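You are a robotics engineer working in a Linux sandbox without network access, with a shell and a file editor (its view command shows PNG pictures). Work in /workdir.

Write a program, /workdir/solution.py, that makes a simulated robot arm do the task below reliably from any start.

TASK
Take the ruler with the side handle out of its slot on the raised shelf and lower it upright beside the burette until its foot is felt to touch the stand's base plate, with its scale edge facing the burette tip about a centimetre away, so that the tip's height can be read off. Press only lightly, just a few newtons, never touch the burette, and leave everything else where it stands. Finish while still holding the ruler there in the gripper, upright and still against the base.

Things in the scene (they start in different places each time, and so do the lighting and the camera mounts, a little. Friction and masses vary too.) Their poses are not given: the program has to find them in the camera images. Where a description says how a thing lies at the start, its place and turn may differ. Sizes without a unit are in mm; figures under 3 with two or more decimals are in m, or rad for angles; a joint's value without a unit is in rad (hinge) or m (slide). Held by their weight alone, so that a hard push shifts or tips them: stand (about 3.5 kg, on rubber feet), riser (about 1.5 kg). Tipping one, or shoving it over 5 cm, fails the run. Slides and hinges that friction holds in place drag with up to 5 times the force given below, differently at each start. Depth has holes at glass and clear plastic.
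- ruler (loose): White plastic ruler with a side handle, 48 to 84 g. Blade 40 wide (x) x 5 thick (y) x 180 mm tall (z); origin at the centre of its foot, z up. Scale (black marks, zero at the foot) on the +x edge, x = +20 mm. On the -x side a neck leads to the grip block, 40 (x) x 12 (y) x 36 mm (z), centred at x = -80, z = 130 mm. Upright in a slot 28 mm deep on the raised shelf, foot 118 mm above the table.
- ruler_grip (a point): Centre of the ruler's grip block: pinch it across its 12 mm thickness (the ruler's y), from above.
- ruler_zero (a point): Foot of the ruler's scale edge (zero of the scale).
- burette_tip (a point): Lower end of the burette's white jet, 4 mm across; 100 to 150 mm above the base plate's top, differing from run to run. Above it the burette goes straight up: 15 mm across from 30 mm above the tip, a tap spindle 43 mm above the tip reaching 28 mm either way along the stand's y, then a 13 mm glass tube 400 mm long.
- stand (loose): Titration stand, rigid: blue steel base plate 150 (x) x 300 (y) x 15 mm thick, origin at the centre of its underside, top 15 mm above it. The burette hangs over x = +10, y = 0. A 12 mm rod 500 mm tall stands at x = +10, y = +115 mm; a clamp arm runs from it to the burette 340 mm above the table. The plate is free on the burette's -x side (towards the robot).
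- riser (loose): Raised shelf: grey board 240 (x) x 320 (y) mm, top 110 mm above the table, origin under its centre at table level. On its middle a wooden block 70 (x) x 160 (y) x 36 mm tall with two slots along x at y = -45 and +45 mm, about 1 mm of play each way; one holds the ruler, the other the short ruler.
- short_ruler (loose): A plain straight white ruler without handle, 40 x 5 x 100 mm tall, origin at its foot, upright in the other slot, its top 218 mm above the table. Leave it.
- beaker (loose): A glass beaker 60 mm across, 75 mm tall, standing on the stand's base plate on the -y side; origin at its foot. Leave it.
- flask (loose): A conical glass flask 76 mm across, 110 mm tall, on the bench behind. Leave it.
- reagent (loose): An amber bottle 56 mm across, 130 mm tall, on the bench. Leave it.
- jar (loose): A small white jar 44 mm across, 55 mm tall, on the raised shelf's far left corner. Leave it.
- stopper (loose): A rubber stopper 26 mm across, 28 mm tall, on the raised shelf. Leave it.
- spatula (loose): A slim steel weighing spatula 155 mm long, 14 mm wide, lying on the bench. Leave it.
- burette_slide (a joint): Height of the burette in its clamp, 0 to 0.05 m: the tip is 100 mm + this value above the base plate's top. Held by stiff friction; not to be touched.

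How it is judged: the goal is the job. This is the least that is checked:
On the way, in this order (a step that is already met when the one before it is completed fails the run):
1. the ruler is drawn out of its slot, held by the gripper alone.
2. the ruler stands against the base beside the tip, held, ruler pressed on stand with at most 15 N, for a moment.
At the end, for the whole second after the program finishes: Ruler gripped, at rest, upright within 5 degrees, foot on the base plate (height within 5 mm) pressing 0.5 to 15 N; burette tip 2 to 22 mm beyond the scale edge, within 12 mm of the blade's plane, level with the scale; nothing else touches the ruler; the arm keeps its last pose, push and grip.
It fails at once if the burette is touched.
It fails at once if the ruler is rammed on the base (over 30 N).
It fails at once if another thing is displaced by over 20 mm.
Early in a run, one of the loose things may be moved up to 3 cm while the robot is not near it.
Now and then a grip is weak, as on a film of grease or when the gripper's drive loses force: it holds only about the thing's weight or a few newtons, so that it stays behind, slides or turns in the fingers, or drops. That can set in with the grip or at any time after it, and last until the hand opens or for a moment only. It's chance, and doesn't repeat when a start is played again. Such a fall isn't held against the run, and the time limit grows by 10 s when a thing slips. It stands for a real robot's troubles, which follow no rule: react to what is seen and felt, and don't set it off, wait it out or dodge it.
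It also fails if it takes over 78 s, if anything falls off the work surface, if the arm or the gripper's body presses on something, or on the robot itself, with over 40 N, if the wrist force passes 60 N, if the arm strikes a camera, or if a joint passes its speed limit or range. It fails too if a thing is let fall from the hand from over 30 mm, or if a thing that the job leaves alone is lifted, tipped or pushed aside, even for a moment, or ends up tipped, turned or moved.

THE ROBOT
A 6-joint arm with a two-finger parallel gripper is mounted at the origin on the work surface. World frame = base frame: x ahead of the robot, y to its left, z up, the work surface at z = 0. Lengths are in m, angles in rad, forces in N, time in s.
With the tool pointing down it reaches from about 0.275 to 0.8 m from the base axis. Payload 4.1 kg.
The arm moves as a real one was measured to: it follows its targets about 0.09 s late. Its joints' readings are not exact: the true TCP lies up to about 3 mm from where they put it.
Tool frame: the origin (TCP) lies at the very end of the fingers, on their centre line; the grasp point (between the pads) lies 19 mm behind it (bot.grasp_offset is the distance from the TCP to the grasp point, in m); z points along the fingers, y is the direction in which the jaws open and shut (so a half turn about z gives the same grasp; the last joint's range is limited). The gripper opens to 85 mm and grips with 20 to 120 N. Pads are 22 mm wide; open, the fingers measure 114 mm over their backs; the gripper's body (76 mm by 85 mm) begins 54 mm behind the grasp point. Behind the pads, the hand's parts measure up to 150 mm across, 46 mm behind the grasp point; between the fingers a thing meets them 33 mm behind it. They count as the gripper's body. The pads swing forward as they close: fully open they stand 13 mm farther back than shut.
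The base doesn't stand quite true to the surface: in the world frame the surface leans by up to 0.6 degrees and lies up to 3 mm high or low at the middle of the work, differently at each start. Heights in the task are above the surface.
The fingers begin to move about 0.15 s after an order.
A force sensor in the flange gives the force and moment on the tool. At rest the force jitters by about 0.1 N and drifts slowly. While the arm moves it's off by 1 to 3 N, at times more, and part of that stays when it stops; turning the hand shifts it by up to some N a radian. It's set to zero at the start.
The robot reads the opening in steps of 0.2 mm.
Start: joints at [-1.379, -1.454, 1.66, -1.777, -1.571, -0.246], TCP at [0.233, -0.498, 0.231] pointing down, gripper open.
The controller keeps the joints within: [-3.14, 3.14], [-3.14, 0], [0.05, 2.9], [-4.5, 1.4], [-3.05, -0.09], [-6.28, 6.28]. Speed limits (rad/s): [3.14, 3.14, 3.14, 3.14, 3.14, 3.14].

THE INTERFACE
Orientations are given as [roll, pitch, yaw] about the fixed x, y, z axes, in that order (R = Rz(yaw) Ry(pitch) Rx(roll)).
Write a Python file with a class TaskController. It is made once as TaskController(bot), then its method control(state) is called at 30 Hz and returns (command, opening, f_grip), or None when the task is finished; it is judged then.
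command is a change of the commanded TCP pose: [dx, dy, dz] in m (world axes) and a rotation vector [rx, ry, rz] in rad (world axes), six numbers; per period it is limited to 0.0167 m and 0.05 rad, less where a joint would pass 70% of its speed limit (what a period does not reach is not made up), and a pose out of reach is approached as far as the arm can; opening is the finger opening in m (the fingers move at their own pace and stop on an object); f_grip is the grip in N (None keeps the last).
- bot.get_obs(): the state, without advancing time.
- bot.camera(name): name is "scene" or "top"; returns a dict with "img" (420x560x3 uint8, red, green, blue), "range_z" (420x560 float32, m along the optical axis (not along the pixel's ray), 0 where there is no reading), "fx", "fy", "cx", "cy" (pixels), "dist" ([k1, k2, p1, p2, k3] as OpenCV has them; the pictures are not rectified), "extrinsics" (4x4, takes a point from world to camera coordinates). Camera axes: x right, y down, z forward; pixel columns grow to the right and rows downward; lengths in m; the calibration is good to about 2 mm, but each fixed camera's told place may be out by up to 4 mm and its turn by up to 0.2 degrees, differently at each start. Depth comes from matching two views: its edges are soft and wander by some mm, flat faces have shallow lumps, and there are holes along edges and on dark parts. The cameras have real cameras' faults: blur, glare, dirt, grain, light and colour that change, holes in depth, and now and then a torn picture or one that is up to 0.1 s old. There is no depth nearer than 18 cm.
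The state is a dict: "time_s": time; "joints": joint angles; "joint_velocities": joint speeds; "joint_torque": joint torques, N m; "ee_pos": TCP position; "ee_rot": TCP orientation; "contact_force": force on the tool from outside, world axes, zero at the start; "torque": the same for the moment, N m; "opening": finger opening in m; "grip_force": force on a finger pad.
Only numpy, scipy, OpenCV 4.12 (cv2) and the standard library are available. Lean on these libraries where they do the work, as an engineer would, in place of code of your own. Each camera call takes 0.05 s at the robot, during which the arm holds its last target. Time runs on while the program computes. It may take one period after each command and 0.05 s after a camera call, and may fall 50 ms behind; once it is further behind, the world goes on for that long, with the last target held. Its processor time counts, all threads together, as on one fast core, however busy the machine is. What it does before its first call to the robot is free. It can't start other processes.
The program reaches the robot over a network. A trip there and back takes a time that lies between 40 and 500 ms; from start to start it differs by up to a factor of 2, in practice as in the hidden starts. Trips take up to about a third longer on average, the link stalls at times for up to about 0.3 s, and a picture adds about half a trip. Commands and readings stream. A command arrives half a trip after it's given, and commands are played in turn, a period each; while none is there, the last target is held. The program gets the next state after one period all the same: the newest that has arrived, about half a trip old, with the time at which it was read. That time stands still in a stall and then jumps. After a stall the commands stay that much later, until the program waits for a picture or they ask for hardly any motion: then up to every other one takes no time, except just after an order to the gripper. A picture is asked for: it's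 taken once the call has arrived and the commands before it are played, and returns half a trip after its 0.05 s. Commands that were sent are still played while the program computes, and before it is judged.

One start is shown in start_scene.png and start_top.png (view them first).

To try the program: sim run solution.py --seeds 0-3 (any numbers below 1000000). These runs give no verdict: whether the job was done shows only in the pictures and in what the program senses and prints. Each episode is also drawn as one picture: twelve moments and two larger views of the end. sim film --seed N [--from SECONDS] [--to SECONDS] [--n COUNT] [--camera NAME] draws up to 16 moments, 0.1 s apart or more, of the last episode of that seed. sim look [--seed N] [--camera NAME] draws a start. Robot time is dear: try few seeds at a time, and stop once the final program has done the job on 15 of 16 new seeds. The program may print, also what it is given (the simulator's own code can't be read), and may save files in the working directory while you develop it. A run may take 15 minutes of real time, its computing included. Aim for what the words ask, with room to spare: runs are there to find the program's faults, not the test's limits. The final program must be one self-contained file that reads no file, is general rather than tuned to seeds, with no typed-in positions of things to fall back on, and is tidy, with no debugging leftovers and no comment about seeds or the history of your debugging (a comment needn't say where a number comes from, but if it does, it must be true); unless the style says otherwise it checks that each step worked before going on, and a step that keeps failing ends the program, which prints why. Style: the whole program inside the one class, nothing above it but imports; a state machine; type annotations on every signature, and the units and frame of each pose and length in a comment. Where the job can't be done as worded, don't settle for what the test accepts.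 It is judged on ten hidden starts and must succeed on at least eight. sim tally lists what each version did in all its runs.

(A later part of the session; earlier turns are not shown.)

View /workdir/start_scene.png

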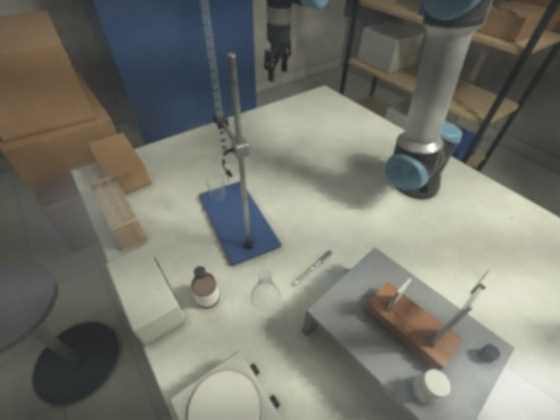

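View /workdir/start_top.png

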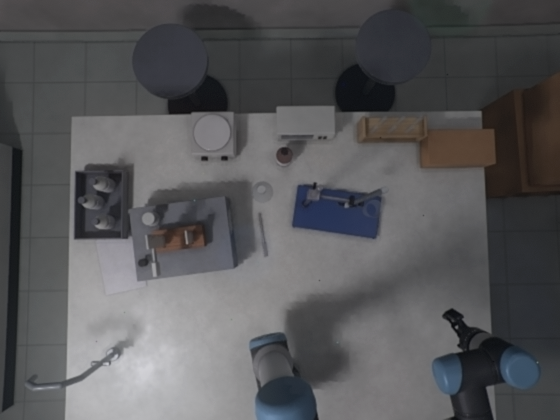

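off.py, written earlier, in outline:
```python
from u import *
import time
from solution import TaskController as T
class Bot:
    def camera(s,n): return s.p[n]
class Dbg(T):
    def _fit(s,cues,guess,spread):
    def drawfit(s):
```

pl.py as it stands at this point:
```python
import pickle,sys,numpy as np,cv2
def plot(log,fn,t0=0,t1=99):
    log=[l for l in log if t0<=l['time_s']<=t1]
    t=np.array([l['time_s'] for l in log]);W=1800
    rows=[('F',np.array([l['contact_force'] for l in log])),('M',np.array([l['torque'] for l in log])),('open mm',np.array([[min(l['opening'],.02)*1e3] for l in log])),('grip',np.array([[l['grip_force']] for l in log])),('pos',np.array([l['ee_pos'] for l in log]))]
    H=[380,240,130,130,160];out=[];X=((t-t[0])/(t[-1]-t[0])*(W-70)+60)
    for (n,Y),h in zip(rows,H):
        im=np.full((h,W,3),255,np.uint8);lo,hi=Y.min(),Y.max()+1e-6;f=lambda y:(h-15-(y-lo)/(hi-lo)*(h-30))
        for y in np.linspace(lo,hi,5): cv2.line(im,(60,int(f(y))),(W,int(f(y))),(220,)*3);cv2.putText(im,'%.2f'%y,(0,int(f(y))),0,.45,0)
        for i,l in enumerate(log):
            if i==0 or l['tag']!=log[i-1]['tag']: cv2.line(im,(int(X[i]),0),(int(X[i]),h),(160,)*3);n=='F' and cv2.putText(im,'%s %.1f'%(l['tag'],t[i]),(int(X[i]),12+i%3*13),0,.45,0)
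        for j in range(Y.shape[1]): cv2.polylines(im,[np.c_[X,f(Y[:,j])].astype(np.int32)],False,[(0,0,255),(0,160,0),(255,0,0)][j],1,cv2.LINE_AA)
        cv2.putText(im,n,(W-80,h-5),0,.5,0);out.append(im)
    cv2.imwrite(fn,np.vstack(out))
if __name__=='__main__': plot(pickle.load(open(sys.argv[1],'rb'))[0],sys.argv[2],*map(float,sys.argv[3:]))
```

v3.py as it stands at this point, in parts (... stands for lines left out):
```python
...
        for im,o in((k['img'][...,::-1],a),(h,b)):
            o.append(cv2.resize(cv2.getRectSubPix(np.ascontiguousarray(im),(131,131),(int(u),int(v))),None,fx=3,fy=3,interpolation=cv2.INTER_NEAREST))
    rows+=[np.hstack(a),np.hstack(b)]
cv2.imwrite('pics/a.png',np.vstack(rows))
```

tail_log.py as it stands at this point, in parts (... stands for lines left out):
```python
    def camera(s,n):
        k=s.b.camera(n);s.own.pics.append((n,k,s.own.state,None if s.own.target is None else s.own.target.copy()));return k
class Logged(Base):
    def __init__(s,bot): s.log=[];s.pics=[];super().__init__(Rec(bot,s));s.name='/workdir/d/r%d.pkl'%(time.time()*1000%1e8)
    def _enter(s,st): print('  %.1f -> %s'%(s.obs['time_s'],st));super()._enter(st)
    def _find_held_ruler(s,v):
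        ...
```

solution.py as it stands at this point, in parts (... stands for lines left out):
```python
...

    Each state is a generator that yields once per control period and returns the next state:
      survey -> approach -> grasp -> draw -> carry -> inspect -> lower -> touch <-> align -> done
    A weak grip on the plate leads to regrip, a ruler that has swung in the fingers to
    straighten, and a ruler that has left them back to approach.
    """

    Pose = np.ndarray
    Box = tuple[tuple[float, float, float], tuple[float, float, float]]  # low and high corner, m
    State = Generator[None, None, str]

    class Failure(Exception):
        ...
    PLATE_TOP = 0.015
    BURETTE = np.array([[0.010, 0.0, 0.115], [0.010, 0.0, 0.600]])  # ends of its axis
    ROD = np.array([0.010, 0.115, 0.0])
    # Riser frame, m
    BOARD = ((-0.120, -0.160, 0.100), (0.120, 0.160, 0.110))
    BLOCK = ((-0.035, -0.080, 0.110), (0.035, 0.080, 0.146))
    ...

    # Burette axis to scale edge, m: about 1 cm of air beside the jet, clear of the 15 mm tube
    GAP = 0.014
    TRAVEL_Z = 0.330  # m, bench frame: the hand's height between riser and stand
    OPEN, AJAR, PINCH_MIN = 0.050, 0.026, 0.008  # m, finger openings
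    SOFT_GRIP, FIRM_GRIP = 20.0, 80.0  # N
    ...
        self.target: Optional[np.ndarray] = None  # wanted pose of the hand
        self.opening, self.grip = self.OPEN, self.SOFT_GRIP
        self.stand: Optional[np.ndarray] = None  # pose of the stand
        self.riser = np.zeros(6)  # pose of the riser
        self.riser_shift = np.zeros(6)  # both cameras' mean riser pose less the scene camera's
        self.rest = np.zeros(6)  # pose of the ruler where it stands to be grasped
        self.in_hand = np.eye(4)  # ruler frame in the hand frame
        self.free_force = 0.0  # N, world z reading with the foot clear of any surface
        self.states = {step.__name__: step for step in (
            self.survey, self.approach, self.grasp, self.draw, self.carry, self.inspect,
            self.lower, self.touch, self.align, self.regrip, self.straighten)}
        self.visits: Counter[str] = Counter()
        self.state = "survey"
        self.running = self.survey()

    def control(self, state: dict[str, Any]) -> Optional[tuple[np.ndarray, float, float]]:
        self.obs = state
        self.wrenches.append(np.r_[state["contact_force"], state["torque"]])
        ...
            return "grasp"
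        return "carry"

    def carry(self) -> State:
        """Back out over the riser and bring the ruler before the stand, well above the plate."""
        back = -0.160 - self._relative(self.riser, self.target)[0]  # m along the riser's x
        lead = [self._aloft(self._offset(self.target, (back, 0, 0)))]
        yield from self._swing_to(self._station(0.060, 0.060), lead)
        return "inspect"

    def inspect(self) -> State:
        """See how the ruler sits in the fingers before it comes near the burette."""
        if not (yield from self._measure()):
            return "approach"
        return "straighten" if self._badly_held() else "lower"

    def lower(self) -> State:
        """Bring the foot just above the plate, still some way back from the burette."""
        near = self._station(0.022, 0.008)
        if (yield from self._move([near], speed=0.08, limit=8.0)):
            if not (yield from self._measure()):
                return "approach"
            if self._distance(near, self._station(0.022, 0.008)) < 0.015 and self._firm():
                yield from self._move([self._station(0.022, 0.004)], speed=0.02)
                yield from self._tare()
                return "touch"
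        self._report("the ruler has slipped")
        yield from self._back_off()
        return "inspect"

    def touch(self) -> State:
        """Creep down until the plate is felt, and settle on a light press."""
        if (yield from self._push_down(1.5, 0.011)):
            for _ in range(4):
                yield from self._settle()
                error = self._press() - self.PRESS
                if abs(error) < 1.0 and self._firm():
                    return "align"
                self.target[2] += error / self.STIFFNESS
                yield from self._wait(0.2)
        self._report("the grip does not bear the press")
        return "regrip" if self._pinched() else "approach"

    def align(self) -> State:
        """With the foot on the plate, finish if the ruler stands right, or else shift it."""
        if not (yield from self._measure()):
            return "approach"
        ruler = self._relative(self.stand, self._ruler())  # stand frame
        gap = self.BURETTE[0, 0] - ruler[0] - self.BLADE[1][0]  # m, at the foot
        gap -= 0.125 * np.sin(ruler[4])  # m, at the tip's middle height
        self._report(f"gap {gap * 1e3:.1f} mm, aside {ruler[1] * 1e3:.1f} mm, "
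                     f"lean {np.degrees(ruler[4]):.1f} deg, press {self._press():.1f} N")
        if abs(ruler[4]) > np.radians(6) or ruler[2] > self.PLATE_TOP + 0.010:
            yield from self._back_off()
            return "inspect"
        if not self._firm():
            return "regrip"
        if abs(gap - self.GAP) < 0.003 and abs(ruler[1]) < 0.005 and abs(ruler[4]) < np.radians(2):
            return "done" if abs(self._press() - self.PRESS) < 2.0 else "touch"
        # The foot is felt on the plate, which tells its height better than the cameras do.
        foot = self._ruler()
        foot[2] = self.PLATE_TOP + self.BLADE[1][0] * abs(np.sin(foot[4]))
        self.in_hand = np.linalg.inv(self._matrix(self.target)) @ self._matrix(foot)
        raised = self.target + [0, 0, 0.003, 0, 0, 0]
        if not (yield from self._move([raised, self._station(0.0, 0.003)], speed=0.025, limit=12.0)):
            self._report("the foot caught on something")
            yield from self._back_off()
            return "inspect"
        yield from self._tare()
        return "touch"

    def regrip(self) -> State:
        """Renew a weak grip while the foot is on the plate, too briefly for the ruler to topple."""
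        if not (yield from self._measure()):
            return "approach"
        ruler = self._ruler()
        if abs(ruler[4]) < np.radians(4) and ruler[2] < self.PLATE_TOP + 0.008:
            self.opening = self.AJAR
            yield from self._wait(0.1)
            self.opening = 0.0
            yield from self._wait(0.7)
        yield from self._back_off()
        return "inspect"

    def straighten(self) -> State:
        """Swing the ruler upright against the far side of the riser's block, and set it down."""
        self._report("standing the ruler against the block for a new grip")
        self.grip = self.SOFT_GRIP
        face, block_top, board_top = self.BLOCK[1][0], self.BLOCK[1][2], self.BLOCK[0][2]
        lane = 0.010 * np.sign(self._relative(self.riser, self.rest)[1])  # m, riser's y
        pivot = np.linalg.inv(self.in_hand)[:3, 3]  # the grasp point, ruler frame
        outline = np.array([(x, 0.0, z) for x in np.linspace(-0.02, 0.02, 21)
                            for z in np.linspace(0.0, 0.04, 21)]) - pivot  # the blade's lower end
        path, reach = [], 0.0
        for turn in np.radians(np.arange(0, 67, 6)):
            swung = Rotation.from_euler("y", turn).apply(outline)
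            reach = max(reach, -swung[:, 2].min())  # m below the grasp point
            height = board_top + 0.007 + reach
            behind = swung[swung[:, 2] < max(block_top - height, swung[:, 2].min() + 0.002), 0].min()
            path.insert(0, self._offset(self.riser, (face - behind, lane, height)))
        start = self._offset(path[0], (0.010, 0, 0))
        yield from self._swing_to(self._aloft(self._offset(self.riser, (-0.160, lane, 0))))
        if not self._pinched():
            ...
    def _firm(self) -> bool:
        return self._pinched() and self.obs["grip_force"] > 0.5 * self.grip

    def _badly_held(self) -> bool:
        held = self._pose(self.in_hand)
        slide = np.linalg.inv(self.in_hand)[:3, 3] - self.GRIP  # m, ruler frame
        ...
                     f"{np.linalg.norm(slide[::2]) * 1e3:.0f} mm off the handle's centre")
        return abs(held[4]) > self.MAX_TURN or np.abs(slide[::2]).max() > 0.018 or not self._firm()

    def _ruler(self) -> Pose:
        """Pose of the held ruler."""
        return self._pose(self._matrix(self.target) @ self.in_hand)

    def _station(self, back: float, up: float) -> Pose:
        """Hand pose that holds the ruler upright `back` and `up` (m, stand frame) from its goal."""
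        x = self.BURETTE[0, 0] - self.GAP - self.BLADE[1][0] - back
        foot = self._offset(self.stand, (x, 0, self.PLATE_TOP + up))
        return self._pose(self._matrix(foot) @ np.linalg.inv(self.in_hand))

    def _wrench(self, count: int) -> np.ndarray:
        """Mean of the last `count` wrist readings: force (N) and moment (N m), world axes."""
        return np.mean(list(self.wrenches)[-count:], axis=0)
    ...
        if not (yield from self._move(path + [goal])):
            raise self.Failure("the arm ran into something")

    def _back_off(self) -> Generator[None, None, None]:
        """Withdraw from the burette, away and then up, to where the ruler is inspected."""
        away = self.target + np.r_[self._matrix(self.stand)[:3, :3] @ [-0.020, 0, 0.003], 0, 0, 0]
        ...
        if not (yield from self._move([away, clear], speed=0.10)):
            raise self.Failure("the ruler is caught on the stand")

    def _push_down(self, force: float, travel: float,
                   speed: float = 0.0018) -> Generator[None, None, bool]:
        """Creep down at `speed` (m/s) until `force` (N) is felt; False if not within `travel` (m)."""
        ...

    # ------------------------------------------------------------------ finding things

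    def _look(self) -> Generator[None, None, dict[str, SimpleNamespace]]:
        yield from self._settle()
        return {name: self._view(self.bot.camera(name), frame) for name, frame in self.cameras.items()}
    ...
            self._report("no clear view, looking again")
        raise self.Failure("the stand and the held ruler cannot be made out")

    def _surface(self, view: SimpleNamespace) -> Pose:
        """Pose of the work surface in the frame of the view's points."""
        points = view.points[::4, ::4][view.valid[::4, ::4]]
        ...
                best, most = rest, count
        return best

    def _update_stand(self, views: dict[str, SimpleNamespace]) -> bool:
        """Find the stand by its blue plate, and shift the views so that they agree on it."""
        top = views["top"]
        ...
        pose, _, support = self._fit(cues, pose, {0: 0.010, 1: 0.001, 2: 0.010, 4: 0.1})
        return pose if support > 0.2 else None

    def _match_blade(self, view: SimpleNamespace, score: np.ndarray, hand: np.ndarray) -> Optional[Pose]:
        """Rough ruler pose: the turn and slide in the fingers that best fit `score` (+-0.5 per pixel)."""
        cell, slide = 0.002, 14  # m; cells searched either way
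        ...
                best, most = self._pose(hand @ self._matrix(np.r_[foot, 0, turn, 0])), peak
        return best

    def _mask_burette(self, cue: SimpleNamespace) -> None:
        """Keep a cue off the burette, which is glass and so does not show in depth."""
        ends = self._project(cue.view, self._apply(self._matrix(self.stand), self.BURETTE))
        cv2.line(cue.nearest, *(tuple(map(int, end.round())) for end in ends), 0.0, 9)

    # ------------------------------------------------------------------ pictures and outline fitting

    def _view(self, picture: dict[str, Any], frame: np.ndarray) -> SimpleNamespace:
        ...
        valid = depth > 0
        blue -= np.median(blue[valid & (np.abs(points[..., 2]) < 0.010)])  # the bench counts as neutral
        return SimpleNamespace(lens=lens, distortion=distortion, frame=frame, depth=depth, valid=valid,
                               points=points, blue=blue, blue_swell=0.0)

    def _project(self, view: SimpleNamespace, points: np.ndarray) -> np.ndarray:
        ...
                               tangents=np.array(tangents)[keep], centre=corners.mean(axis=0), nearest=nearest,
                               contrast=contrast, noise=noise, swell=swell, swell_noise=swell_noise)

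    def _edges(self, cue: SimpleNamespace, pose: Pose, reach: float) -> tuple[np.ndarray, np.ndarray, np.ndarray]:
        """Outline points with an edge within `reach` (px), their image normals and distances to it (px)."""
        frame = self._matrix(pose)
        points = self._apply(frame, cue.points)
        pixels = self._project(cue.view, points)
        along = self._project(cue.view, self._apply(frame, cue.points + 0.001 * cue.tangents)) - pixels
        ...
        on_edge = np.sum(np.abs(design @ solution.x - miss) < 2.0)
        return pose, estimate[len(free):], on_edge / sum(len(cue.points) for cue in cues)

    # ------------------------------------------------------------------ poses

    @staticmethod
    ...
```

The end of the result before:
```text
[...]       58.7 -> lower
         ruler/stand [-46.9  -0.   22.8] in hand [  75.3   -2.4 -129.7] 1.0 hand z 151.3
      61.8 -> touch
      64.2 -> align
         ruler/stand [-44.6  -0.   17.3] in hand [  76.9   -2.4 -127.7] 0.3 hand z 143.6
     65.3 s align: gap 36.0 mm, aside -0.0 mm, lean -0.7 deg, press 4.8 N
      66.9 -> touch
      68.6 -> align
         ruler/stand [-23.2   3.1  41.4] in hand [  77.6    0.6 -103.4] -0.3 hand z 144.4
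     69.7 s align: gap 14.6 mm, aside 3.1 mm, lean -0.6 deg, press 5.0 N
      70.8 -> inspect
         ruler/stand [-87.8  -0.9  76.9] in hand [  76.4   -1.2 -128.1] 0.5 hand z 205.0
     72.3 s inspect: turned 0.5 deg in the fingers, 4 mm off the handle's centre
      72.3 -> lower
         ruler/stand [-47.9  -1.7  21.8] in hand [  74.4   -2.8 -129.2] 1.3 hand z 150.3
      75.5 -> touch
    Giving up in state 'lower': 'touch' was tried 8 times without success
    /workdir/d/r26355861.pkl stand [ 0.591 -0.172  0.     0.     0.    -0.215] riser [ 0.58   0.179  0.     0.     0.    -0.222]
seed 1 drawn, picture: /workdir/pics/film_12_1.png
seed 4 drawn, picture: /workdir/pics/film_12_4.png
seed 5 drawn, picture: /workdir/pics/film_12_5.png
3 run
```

```bash
cd /workdir; cat > rep.py <<'E'
from off import *
import sys
def replay(f,show=99,verbose=False):
    log,pics=pickle.load(open(f,'rb'));pairs=[({pics[i][0]:pics[i][1],pics[i+1][0]:pics[i+1][1]},pics[i][2],pics[i][3]) for i in range(0,len(pics)-1,2)]
    Dbg.quiet=True;c=start(pairs[0][0],log[0]);ims=[];c.in_hand=c._matrix(np.r_[-c.GRIP,0,0,0])
    for pc,state,tg in pairs[1:]:
        v={n:c._view(pc[n],c.cameras[n]) for n in c.cameras};c.target=tg;Dbg.quiet=not verbose
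        ok=c._update_stand(v)
        if state in('approach','survey'): continue
        r=c._find_held_ruler(v) if ok else None
        if r is None: print(state,'NONE',ok);im=np.zeros((324,972,3),np.uint8)
        else:
            a=c._relative(c.stand,r);b=c._relative(c.target,r);mid=c._apply(c._matrix(b),np.array([0,0,.125]))
            print('%-8s stand %6.1f %5.1f %5.1f  hand mid %5.1f %5.1f %6.1f %5.1f'%(state,*a[:3]*1e3,*mid*1e3,np.degrees(b[4])),[len(c._edges(q,r,3)[0]) for q in c.last[0]]);im=c.drawfit()
        px=c._project(v['scene'],c._offset(tg,(.08,0,-.04))[:3]).astype(int)
        ims.append(np.hstack([im,cv2.resize(cv2.getRectSubPix(pc['scene']['img'][...,::-1].copy(),(81,81),(int(px[0]),int(px[1]))),None,fx=4,fy=4)]))
    return ims
if __name__=='__main__':
    out=[]
    for a in sys.argv[1:]:
        f,_,idx=a.partition(':');ims=replay(f);out+=[ims[int(i)] for i in idx.split(',') if i]
    if out:
        W=max(o.shape[1] for o in out);cv2.imwrite('pics/a.png',np.vstack([np.pad(o,((0,0),(0,W-o.shape[1]),(0,0))) for o in out]))
E
OMP_NUM_THREADS=1 python3 rep.py d/r26355830.pkl:0,3 d/r26355803.pkl:2,3 d/r26355861.pkl:3
```

View /workdir/pics/a.png

```text
approach 0.24s [ 489.5176 -218.2538    0.        0.        0.      215.4872] [551.6463 197.4517   0.       0.       0.      12.9664] [-3.1619  2.9212  0.      0.      0.      0.2349]
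inspect  stand  -90.1   3.8  71.0  hand mid  83.6   3.0   -9.4   4.5 [35, 0, 62]
lower    stand  -46.0  -1.3  26.4  hand mid  76.3   2.1   -5.6   1.0 [48, 13, 60]
align    stand  -45.5  -0.4  15.2  hand mid  77.3   1.6   -5.6   1.2 [53, 16, 56]
align    stand  -18.9   0.9  17.7  hand mid  75.7   2.7   -3.4  -1.8 [36, 17, 43]
align    stand  -27.2   0.1  17.8  hand mid  76.9   2.6   -3.3   0.3 [27, 16, 42]
align    stand  -25.4  -0.7  15.8  hand mid  76.4   1.9   -4.8   0.7 [28, 19, 45]
approach 0.24s [ 529.5831 -243.9158    0.        0.        0.     -345.0304] [508.1096 216.4308   0.       0.       0.     457.0247] [ 2.2536  1.9872  0.      0.      0.     -2.8684]
inspect  stand  -86.7  -2.3  73.1  hand mid  76.4  -2.2   -6.9  -0.4 [9, 0, 79]
lower    stand  -50.2   1.6  27.9  hand mid  76.5  -0.9   -2.0   1.5 [15, 0, 36]
align    stand  -41.4  -1.4  16.1  hand mid  76.9  -2.1   -4.3  -0.4 [11, 0, 37]
align NONE True
align NONE True
align NONE True
align NONE True
approach 0.23s [ 590.6461 -172.0919    0.        0.        0.     -215.8846] [ 579.9584  179.148     0.        0.        0.     -223.912 ] [-0.2518 -0.2841  0.      0.      0.      5.2054]
inspect  stand  -86.8  -2.1  76.9  hand mid  78.5  -2.3   -3.1   0.4 [40, 0, 79]
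lower    stand  -49.7  -0.0  20.9  hand mid  76.7  -2.8   -5.3   1.3 [59, 4, 29]
align    stand  -43.5   0.8  18.6  hand mid  77.6  -1.9   -1.3   0.5 [63, 4, 28]
align    stand  -21.5   0.8  34.6  hand mid  77.1  -1.2   14.7  -0.8 [35, 13, 22]
inspect  stand  -88.3  -2.1  76.4  hand mid  78.3  -2.2   -3.6   1.1 [40, 0, 79]
lower    stand  -45.3   0.2  22.9  hand mid  76.8  -2.0   -3.7   0.2 [62, 5, 30]
align    stand  -46.9  -0.5  16.6  hand mid  77.2  -2.6   -3.2   0.8 [58, 4, 29]
align    stand  -23.9   1.7  34.1  hand mid  77.0  -0.9   14.1   0.5 [40, 14, 15]
inspect  stand  -86.6  -1.8  77.1  hand mid  77.8  -2.1   -2.9   0.1 [39, 0, 80]
lower    stand  -47.4  -1.1  21.2  hand mid  77.3  -2.7   -4.7   0.6 [60, 5, 30]
align    stand  -47.3  -0.0  16.7  hand mid  77.9  -2.9   -3.1   1.3 [60, 4, 32]
align    stand  -20.4   2.0  33.6  hand mid  78.1  -0.9   13.6  -0.4 [36, 16, 25]
inspect  stand  -87.7  -2.1  75.5  hand mid  78.2  -2.2   -4.5   0.8 [40, 0, 79]
lower    stand  -46.9  -0.0  22.8  hand mid  77.4  -2.4   -4.7   1.0 [59, 5, 31]
align    stand  -44.6  -0.0  17.3  hand mid  77.7  -2.4   -2.7   0.3 [63, 4, 30]
align    stand  -23.2   3.1  41.4  hand mid  77.0   0.6   21.6  -0.3 [33, 14, 22]
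inspect  stand  -87.8  -0.9  76.9  hand mid  77.6  -1.2   -3.1   0.5 [39, 0, 80]
lower    stand  -47.9  -1.7  21.8  hand mid  77.4  -2.8   -4.3   1.3 [60, 4, 29]
```

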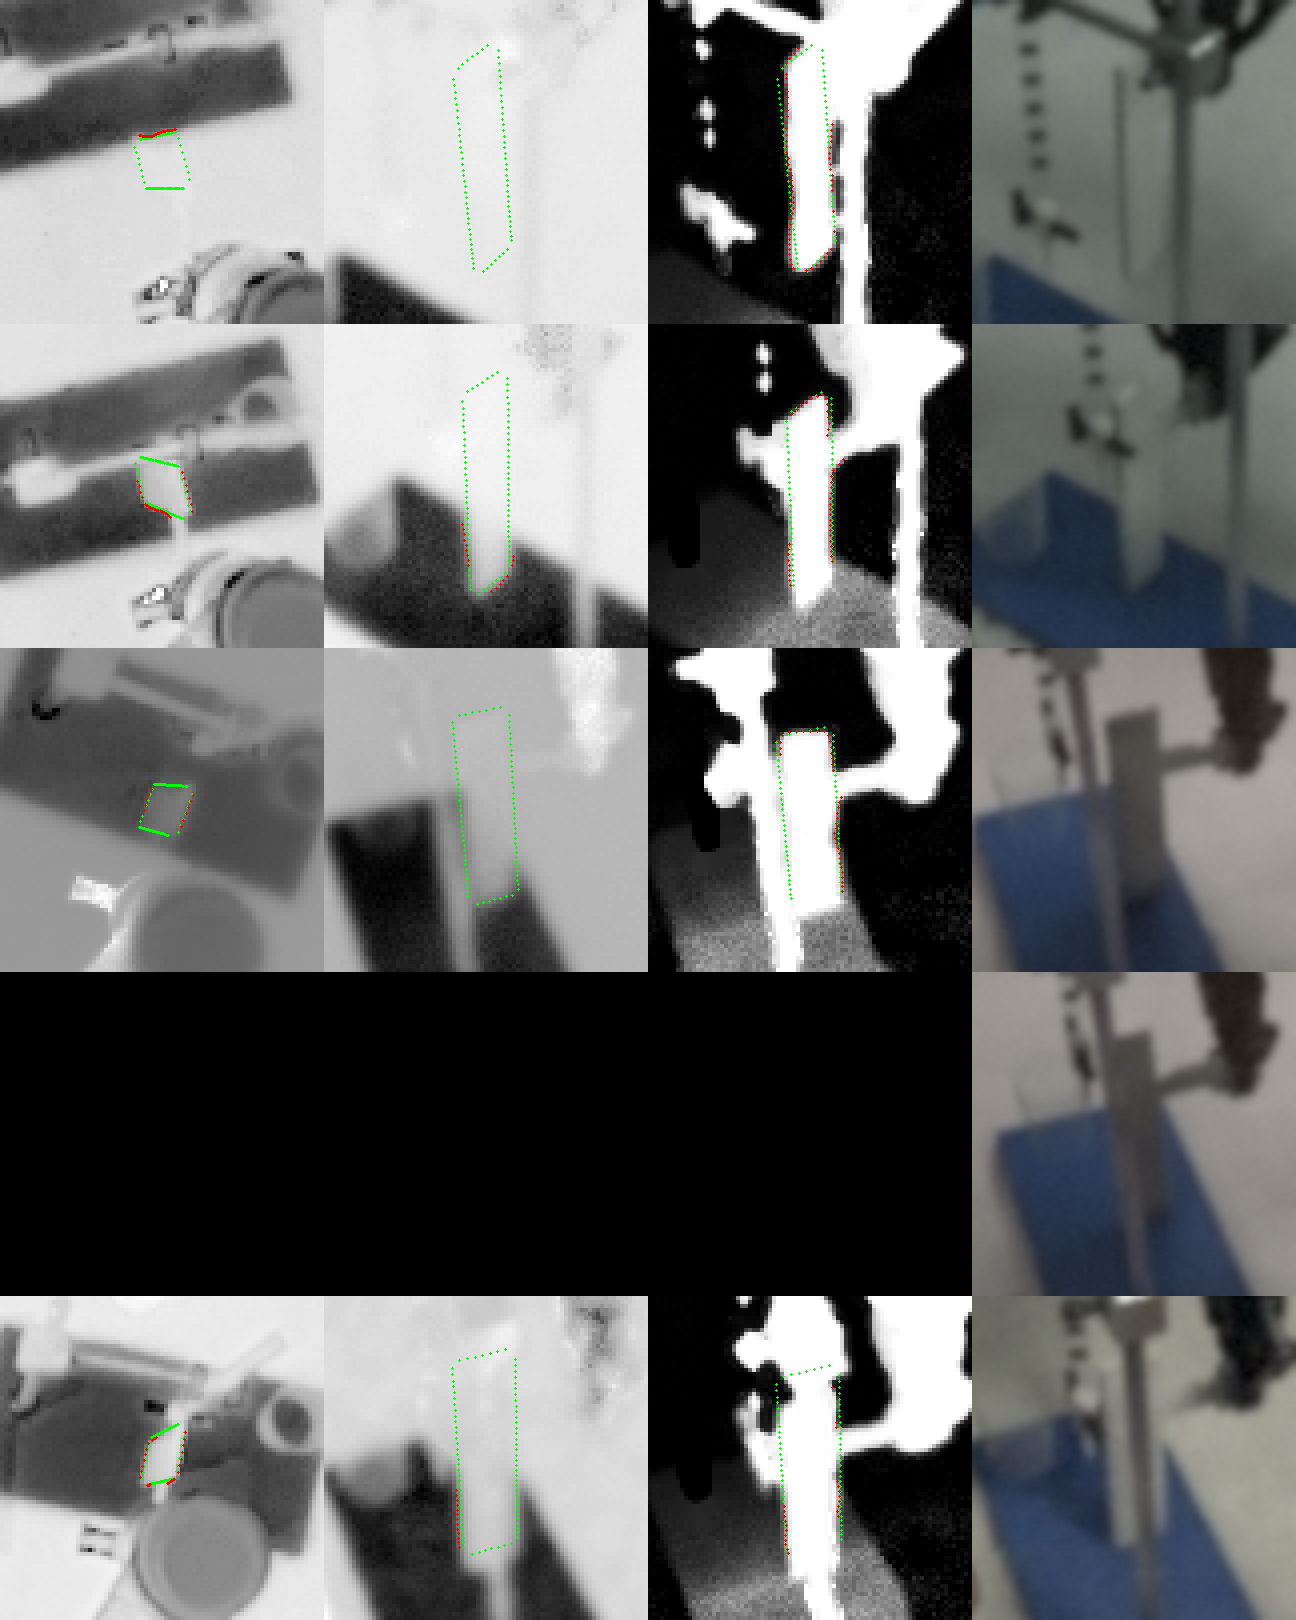

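```bash
cd /workdir; python3 - <<'E'
s=open('solution.py').read()
def between(a,b,new):
    global s
    i=s.index(a);j=s.index(b,i);s=s[:i]+new+s[j:]
def rep(a,b):
    global s
    assert s.count(a)==1,a;s=s.replace(a,b)
between('    def carry(self)','    def straighten(self)','''    def carry(self) -> State:
        """Back out over the riser and bring the ruler to the stand, well above the plate."""
        back = -0.160 - self._relative(self.riser, self.target)[0]  # m along the riser's x
        lead = [self._aloft(self._offset(self.target, (back, 0, 0)))]
        yield from self._swing_to(self._offset(self.stand, self.SHOW), lead)
        return "inspect"

    def inspect(self) -> State:
        """Measure how the ruler sits in the fingers, twice over, before it comes near the burette."""
        seen: list[np.ndarray] = []  # ruler poses in the hand frame
        for _ in range(5):
            views = yield from self._look(("scene",) if seen else ("top", "scene"))
            if not self._pinched():
                self._report("the ruler has left the fingers")
                return "approach"
            if not seen and not self._update_stand(views):
                continue
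            ruler = self._find_held_ruler(self._on_stand(views)["scene"])
            if ruler is not None:
                seen.append(self._relative(self.target, ruler))
            if len(seen) > 1 and self._distance(*seen[-2:]) < 0.006 and abs(seen[-1][4] - seen[-2][4]) < 0.04:
                break
        else:
            raise self.Failure("the stand and the held ruler cannot be made out")
        held = np.mean(seen[-2:], axis=0)
        self.in_hand, self.height_doubt = self._matrix(held), 0.007
        slide = np.abs(np.linalg.inv(self.in_hand)[:3, 3] - self.GRIP)[::2].max()  # m, ruler's x or z
        self._report(f"turned {np.degrees(held[4]):.1f} deg in the fingers, {slide * 1e3:.0f} mm off centre")
        return "lower" if abs(held[4]) < self.MAX_TURN and slide < 0.018 and self._firm() else "straighten"

    def lower(self) -> State:
        """Bring the foot just above the plate, still some way back from the burette."""
        path = [self._station(0.050, 0.085, 0.050), self._station(self.STANDOFF, 0.030)]
        if ((yield from self._move(path, speed=0.15, limit=10.0))
                and (yield from self._confirm()) and self._firm()
                and (yield from self._move([self._station(self.STANDOFF, 0.005)], speed=0.025, limit=4.0))):
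            yield from self._tare()
            return "touch"
        self._report("the ruler has slipped")
        return "withdraw"

    def touch(self) -> State:
        """Creep down until the plate is felt, and settle on a light press."""
        travel = self._ruler()[2] - self.PLATE_TOP + self.height_doubt + 0.001  # m
        if (yield from self._push_down(1.5, travel)):
            for _ in range(4):
                yield from self._settle()
                error = self._press() - self.PRESS
                if abs(error) < 1.0 and self._firm():
                    return "align"
                self.target[2] += error / self.STIFFNESS
                yield from self._wait(0.2)
        self._report("the grip does not bear the press")
        return "regrip"

    def align(self) -> State:
        """With the foot on the plate, finish if the ruler stands right, or else shift it."""
        miss = self._ruler()[2] - self.PLATE_TOP  # m, how much too early the plate was felt
        if abs(miss) > self.height_doubt:
            self._report(f"the plate was felt {miss * 1e3:.0f} mm off, so the ruler has slipped")
            return "withdraw"
        self._place_ruler(self._ruler() - [0, 0, miss, 0, 0, 0])
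        self.height_doubt = 0.002
        if not (yield from self._confirm()):
            self._report("the ruler has slipped")
            return "withdraw"
        if not self._firm():
            return "regrip"
        ruler = self._relative(self.stand, self._ruler())  # stand frame
        gap = self.BURETTE[0, 0] - ruler[0] - self.BLADE[1][0]  # m
        self._report(f"gap {gap * 1e3:.1f} mm, aside {ruler[1] * 1e3:.1f} mm, press {self._press():.1f} N")
        if abs(gap - self.GAP) < 0.003 and abs(ruler[1]) < 0.005:
            return "done" if abs(self._press() - self.PRESS) < 1.8 else "touch"
        path = [self.target + [0, 0, 0.003, 0, 0, 0], self._station(0.0, 0.003)]
        if not (yield from self._move(path, speed=0.025, limit=12.0)):
            self._report("the foot caught on something")
            return "withdraw"
        yield from self._tare()
        return "touch"

    def regrip(self) -> State:
        """Renew a weak grip while the foot is on the plate, too briefly for the ruler to topple."""
        if (yield from self._confirm()):
            self.opening = self.AJAR
            yield from self._wait(0.1)
            self.opening = 0.0
            yield from self._wait(0.7)
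        return "withdraw"

    def withdraw(self) -> State:
        """Leave the burette, away and then up, to inspect the ruler anew."""
        away = self.target + np.r_[self._matrix(self.stand)[:3, :3] @ [-0.020, 0, 0.004], 0, 0, 0]
        above = self._offset(self.stand, self.SHOW * [1, 0.3, 1])
        if not (yield from self._move([away, above, self._offset(self.stand, self.SHOW)], speed=0.15)):
            raise self.Failure("the ruler is caught on the stand")
        return "inspect"

''')
between('    def _badly_held','    def _ruler(self)','')
between('    def _station(','    def _wrench(','''    def _place_ruler(self, pose: Pose) -> None:
        """Take `pose` as that of the held ruler."""
        self.in_hand = np.linalg.inv(self._matrix(self.target)) @ self._matrix(pose)

    def _station(self, back: float, up: float, aside: float = 0.0) -> Pose:
        """Hand pose that holds the ruler upright, so far from its goal (m, stand's -x, z and y)."""
        x = self.BURETTE[0, 0] - self.GAP - self.BLADE[1][0] - back
        foot = self._offset(self.stand, (x, aside, self.PLATE_TOP + up))
        return self._pose(self._matrix(foot) @ np.linalg.inv(self.in_hand))

''')
between('    def _back_off','    def _push_down','')
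between('    def _look(self)','    def _surface(','''    def _look(self, names: Sequence[str] = ("top", "scene")) -> Generator[None, None, Views]:
        yield from self._settle()
        return {name: self._view(self.bot.camera(name), self.cameras[name]) for name in names}

    def _confirm(self) -> Generator[None, None, bool]:
        """Check that the ruler is where it is taken to be, and refine its place over the plate.

        Rod and clamp may hide much of the blade here, so its lean and height are not refitted.
        """
        for _ in range(2):
            views = self._on_stand((yield from self._look()))
            ruler = self._ruler()
            if self._pinched() and self._blade_is_there(views["scene"], ruler):
                cues = [self._depth_cue(views["scene"], ruler)]
                for name, view in views.items():
                    cues.append(self._blade_cue(view, ruler, -view.blue, 0.08, 0.4, -self.plate_swell[name]))
                refined, _, support = self._fit(cues, ruler, {0: 0.003, 1: 0.003}, reaches=(3.0, 2.5))
                if support > 0.12:
                    self._place_ruler(refined)
                yield from self._wait(0.3)
                return self._distance(refined, ruler) < 0.008
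        return False

''')
between('    def _update_stand','    def _match_blade','''    def _update_stand(self, views: Views) -> bool:
        """Find the stand by its blue plate, and note how far each camera is from their mean."""
        top = views["top"]
        rough = self._find_rectangle(top, (top.blue > 0.4) & (top.points[..., 2] < 0.035), self.PLATE)
        guesses = [guess for guess in (rough, self.stand) if guess is not None]
        poses, swells = {}, {}
        for name in ("top", "scene"):
            view = views[name]
            fits = [self._fit([self._cue(view, self.PLATE, guess, view.blue, 0.06, 0.3, view.points[..., 2] > 0.045)],
                              guess, {0: 0.03, 1: 0.03, 5: 0.1}) for guess in guesses]
            poses[name], swell, support = max(fits, key=lambda fit: fit[2], default=(None, None, 0.0))
            if support < 0.3:
                return False
            guesses, swells[name] = [poses[name]], swell[0]
        if self._distance(*poses.values()) > 0.022:
            return False
        self.stand, self.plate_swell = np.mean(list(poses.values()), axis=0), swells
        self.stand_shift = {name: self._matrix(pose) @ np.linalg.inv(self._matrix(self.stand))
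                            for name, pose in poses.items()}
        return True

    def _on_stand(self, views: Views) -> Views:
        """The views, shifted so that each sees the stand at its noted pose."""
        for name, view in views.items():
            view.frame = view.frame @ self.stand_shift[name]
            view.points = self._apply(np.linalg.inv(self.stand_shift[name]), view.points)
        return views

    def _find_held_ruler(self, view: SimpleNamespace) -> Optional[Pose]:
        """Pose of the ruler, which may have turned and slid in the plane between the pads."""
        hand = self._matrix(self.target)
        in_front = view.valid & (self._apply(np.linalg.inv(hand), view.points)[..., 1] > 0.020)
        pose = self._match_blade(view, np.where(in_front, 0.0, self._on_plane(view) - 0.5), hand)
        if pose is None:
            return None
        blade = self._apply(np.linalg.inv(self._matrix(pose)), view.points[view.valid])  # ruler frame
        face = blade[np.all(np.abs(blade - [0, 0, 0.090]) < [0.012, 0.015, 0.075], axis=1), 1]
        if len(face) < 40:
            return None
        pose = self._offset(pose, (0, np.median(face) - self.BLADE[1][1], 0))
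        pose, _, support = self._fit([self._depth_cue(view, pose)], pose, {0: 0.02, 2: 0.02, 4: 0.2}, own_axes=True)
        return pose if support > 0.45 else None

    def _blade_is_there(self, view: SimpleNamespace, ruler: Pose) -> bool:
        """Whether the depth shows the blade at `ruler`: some of it is met, hardly any seen through."""
        samples = self._apply(self._matrix(ruler), np.array(
            list(product(np.linspace(-0.009, 0.009, 5), [0.0], np.linspace(0.025, 0.160, 28)))))
        pixels = self._project(view, samples)[:, None].astype(np.float32)
        depth = cv2.remap(view.depth, pixels, None, cv2.INTER_NEAREST)[:, 0]
        beyond = (depth - self._apply(view.frame, samples)[:, 2])[depth > 0]  # m
        return np.sum(beyond > 0.025) < 0.12 * len(samples) and np.sum(np.abs(beyond) < 0.015) > 0.04 * len(samples)

    def _on_plane(self, view: SimpleNamespace) -> np.ndarray:
        """Per pixel, 1 for a reading on the plane between the pads (or nearer), 0 on the bench behind."""
        hand = self._matrix(self.target)
        eye = np.linalg.inv(view.frame)[:3, 3]
        approach = np.maximum((eye - view.points) @ hand[:3, 1], 1e-3)  # m towards the plane
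        crossing = (eye - hand[:3, 3]) @ hand[:3, 1] / approach  # share of the ray's length
        height = view.points[..., 2]
        plane_height = np.maximum(eye[2] + crossing * (height - eye[2]), 0.03)
        return self._fill(np.clip(height / plane_height, 0, 1), view.valid)

    def _depth_cue(self, view: SimpleNamespace, ruler: Pose) -> SimpleNamespace:
        return self._blade_cue(view, ruler, self._on_plane(view), 0.12, 0.9, 0.0, lowest=0.045)

    def _blade_cue(self, view: SimpleNamespace, ruler: Pose, image: np.ndarray, contrast: float,
                   noise: float, swell: float, lowest: float = 0.0) -> SimpleNamespace:
        """The blade's outline (see _cue), kept off the burette, which is glass and hardly shows in depth."""
        local = self._apply(np.linalg.inv(self._matrix(self.target)), view.points)  # hand frame
        other = (np.abs(local[..., 1]) > 0.020) | (local[..., 2] > 0.080)
        cue = self._cue(view, self.BLADE, ruler, image, contrast, noise, other, swell, 0.4, lowest)
        ends = self._project(view, self._apply(self._matrix(self.stand), self.BURETTE))
        cv2.line(cue.nearest, *(tuple(map(int, end.round())) for end in ends), 0.0, 9)
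        return cue

''')
between('    def _mask_burette','    # ------------------------------------------------------------------ pictures','')
between('    def _fit(','    # ------------------------------------------------------------------ poses','''    def _fit(self, cues: Sequence[SimpleNamespace], guess: Pose, spread: dict[int, float],
             reaches: Sequence[float] = (6.0, 3.5, 3.0)) -> tuple[Pose, np.ndarray, float]:
        """Fit outlines to the edges within each of `reaches` (px) in turn.

        spread: the free entries of the correction to `guess`, in the thing's own frame, with their
        prior widths (m or rad). Returns the pose, each cue's swell (px) and the share of outline
        points that lie on an edge.
        """
        count = len(spread)
        basis = np.eye(6)[list(spread)]
        widths = np.r_[list(spread.values()), [cue.swell_noise for cue in cues]]
        prior = np.r_[np.zeros(count), [cue.swell for cue in cues]]
        estimate, start = prior.copy(), self._matrix(guess)
        for reach in reaches:
            correction = estimate[:count] @ basis
            frames = [start @ self._matrix(correction + nudge) for nudge in (0.0, *(1e-4 * basis))]
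            rows, misses = [], []
            for index, cue in enumerate(cues):
                points, normals, distances = self._edges(cue, frames[0], reach)
                if len(points) > 0:
                    pixels = self._project(cue.view, np.array([self._apply(frame, points) for frame in frames]))
                    slopes = np.sum((pixels[1:] - pixels[0]) * normals, axis=2).T / 1e-4
                    rows.append(np.c_[slopes, np.tile(np.eye(len(cues))[index], (len(points), 1))] / cue.noise)
                    misses.append((distances - estimate[count + index]) / cue.noise)
            if not rows:
                return guess, prior[count:], 0.0
            design, miss, pull = np.vstack(rows) * widths, np.concatenate(misses), (estimate - prior) / widths
            # Neighbouring edges err alike, so the prior is weighted up; arcsinh tames false edges.
            step = least_squares(lambda x: np.r_[np.arcsinh(design @ x - miss), 2 * (pull + x)],
                                 np.zeros(len(prior)), method="lm").x
            estimate += step * widths
        support = np.sum(np.abs(design @ step - miss) < 2.0) / sum(len(cue.points) for cue in cues)
        return self._pose(start @ self._matrix(estimate[:count] @ basis)), estimate[count:], support

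''')
rep(', own_axes=True','')
rep('''    def _edges(self, cue: SimpleNamespace, pose: Pose, reach: float) -> tuple[np.ndarray, np.ndarray, np.ndarray]:''','''    def _edges(self, cue: SimpleNamespace, frame: np.ndarray, reach: float) -> tuple[np.ndarray, ...]:''')
rep('''        frame = self._matrix(pose)
        points = self._apply(frame, cue.points)''','''        points = self._apply(frame, cue.points)''')
rep('points=points, blue=blue, blue_swell=0.0)','points=points, blue=blue)')
rep("    State = Generator","    Views = dict[str, SimpleNamespace]  # by camera name\n    State = Generator")
rep("    # Riser frame, m","    SHOW = np.array([-0.164, 0.120, 0.250])  # grasp point at which the rod does not hide the ruler\n    # Riser frame, m")
rep("    TRAVEL_Z =","    STANDOFF = 0.022  # m, stand frame: how much farther back the foot first feels for the plate\n    TRAVEL_Z =")
rep("        self.riser = np.zeros(6)  #","""        self.stand_shift: dict[str, np.ndarray] = {}  # bench frame as each camera has it near the stand
        self.plate_swell: dict[str, float] = {}  # px by which each camera's blur widens blue
        self.riser = np.zeros(6)  #""")
rep("        self.free_force = 0.0 ","        self.height_doubt = 0.0  # m, how far the foot may be from its reckoned height\n        self.free_force = 0.0 ")
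rep("self.regrip, self.straighten","self.regrip, self.withdraw, self.straighten")
rep("""    A weak grip on the plate leads to regrip, a ruler that has swung in the fingers to
    straighten, and a ruler that has left them back to approach.""","""    A slip at the stand leads to withdraw (by way of regrip if the foot is on the plate), a ruler
    that has swung in the fingers to straighten, and one that has left them back to approach.""")
open('solution.py','w').write(s)

t=open('tail_log.py').read()
t=t.replace("    def control(","""    def _place_ruler(s,p):
        print('     place',((p-s._ruler())[:3]*1e3).round(1));super()._place_ruler(p)
    def _fit(s,c,*a,**k):
        r=super()._fit(c,*a,**k)
        if s.state!='survey': print('       support',len(c),round(r[2],2),r[1].round(2))
        return r
    def control(""")
open('tail_log.py','w').write(t)
E
cat solution.py tail_log.py > dev.py; sim run dev.py --seeds 1,4,5
```

```text
seed 1: ran (33.93 s, 0.55 s of it while the program computed)
  peaks (forces smoothed over 0.04 s; joint_speed as a share of its limit): {'wrist_N': 9.69, 'joint_speed': 0.31}
  printed:
      0.0 -> approach
           support 2 0.84 [-0.34 -0.78]
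           support 1 0.9 [-0.21]
           support 1 0.9 [-0.21]
           support 1 0.89 [-1.7]
      8.6 -> grasp
      10.9 -> draw
      11.7 -> carry
      16.1 -> inspect
           support 1 0.86 [-0.28]
           support 1 0.86 [-0.28]
           support 1 0.86 [-1.76]
           support 1 0.94 [0.01]
         ruler/stand [-87.8 121.5 117.1] in hand [  76.3    1.5 -132.9] 1.1 hand z 250.0
           support 1 0.88 [-0.05]
         ruler/stand [-88.8 121.3 116.8] in hand [  75.3    1.3 -133.2] 1.8 hand z 250.0
     17.5 s inspect: turned 1.4 deg in the fingers, 1 mm off centre
      17.5 -> lower
           support 3 0.51 [0.27 0.28 1.51]
         place [-1.4  0.4  0. ]
      22.4 -> touch
      26.7 -> align
         place [0.  0.  2.3]
           support 3 0.54 [0.09 0.03 1.24]
         place [1.  0.1 0. ]
     27.8 s align: gap 35.0 mm, aside -0.1 mm, press 5.1 N
      29.4 -> touch
      31.4 -> align
         place [ 0.   0.  -0.1]
           support 3 0.43 [0.19 0.48 0.97]
         place [0.4 0.3 0. ]
     32.5 s align: gap 13.6 mm, aside 0.2 mm, press 5.2 N
      32.5 -> done
    /workdir/d/r26546978.pkl stand [ 0.49  -0.218  0.     0.     0.     0.216] riser [0.552 0.197 0.    0.    0.    0.012]
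seed 4: ran (31.89 s, 0.57 s of it while the program computed)
  peaks (forces smoothed over 0.04 s; joint_speed as a share of its limit): {'wrist_N': 9.26, 'joint_speed': 0.23}
  printed:
      0.0 -> approach
           support 2 0.77 [-0.09 -0.37]
           support 1 0.72 [-0.47]
           support 1 0.72 [-0.46]
           support 1 0.7 [-1.15]
      8.8 -> grasp
      11.1 -> draw
      11.9 -> carry
      15.9 -> inspect
           support 1 0.68 [-0.49]
           support 1 0.68 [-0.49]
           support 1 0.74 [-1.14]
           support 1 0.94 [0.3]
         ruler/stand [-85.3 120.9 121.1] in hand [  78.9    0.8 -128.9] -0.2 hand z 250.0
           support 1 0.94 [0.28]
         ruler/stand [-84.2 121.  120.6] in hand [  79.9    0.9 -129.4] -0.8 hand z 250.0
     17.3 s inspect: turned -0.5 deg in the fingers, 2 mm off centre
      17.3 -> lower
           support 3 0.41 [-0.01 -0.19  1.24]
         place [-4.2 -2.8  0. ]
      22.1 -> touch
      24.7 -> align
         place [ 0.  0. -1.]
           support 3 0.34 [-0.17  0.31  1.  ]
         place [0.7 0.  0. ]
     25.8 s align: gap 35.4 mm, aside 0.2 mm, press 4.4 N
      27.4 -> touch
      29.3 -> align
         place [ 0.   0.  -0.1]
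           support 3 0.24 [0.04 0.   0.44]
         place [ 0.9 -1.7  0. ]
     30.4 s align: gap 12.6 mm, aside -1.3 mm, press 4.1 N
      30.4 -> done
    /workdir/d/r26547007.pkl stand [ 0.53  -0.244  0.     0.     0.    -0.347] riser [0.508 0.217 0.    0.    0.    0.456]
seed 5: ran (32.65 s, 0.54 s of it while the program computed)
  peaks (forces smoothed over 0.04 s; joint_speed as a share of its limit): {'wrist_N': 10.08, 'joint_speed': 0.24}
  printed:
      0.0 -> approach
           support 2 0.64 [ 0.57 -1.07]
           support 1 0.72 [-0.62]
           support 1 0.71 [-0.62]
           support 1 0.64 [-1.21]
      8.7 -> grasp
      11.7 -> draw
      12.5 -> carry
      16.6 -> inspect
           support 1 0.73 [-0.61]
           support 1 0.72 [-0.61]
           support 1 0.63 [-1.07]
           support 1 0.94 [0.02]
         ruler/stand [-85.2 119.3 121.1] in hand [  78.8   -1.1 -128.9] -0.3 hand z 250.0
           support 1 0.94 [0.03]
         ruler/stand [-84.5 119.4 121.6] in hand [  79.5   -1.  -128.4] -0.6 hand z 250.0
     18.0 s inspect: turned -0.4 deg in the fingers, 2 mm off centre
      18.0 -> lower
           support 3 0.4 [-0.02  0.52  1.24]
         place [-0.5 -0.8  0. ]
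      22.9 -> touch
      25.4 -> align
         place [ 0.  0. -1.]
           support 3 0.39 [0.13 0.41 0.99]
         place [ 0.2 -0.8  0. ]
     26.5 s align: gap 35.6 mm, aside -0.8 mm, press 4.1 N
      28.2 -> touch
      30.1 -> align
         place [ 0.   0.  -0.2]
           support 3 0.38 [-0.01  0.32  0.87]
         place [-1.  -0.2  0. ]
     31.2 s align: gap 14.9 mm, aside -0.4 mm, press 4.2 N
      31.2 -> done
    /workdir/d/r26546978.pkl stand [ 0.591 -0.172  0.     0.     0.    -0.216] riser [ 0.58   0.179  0.     0.     0.    -0.222]
seed 1 drawn, picture: /workdir/pics/film_15_1.png
seed 4 drawn, picture: /workdir/pics/film_15_4.png
seed 5 drawn, picture: /workdir/pics/film_15_5.png
3 run
```

View /workdir/pics/film_15_4.png

```bash
cd /workdir; python3 pl.py d/r26547007.pkl pics/b.png; sed -i "s/(time.time()\*1000%1e8)/int.from_bytes(__import__('os').urandom(3))/" tail_log.py
```

View /workdir/pics/b.png

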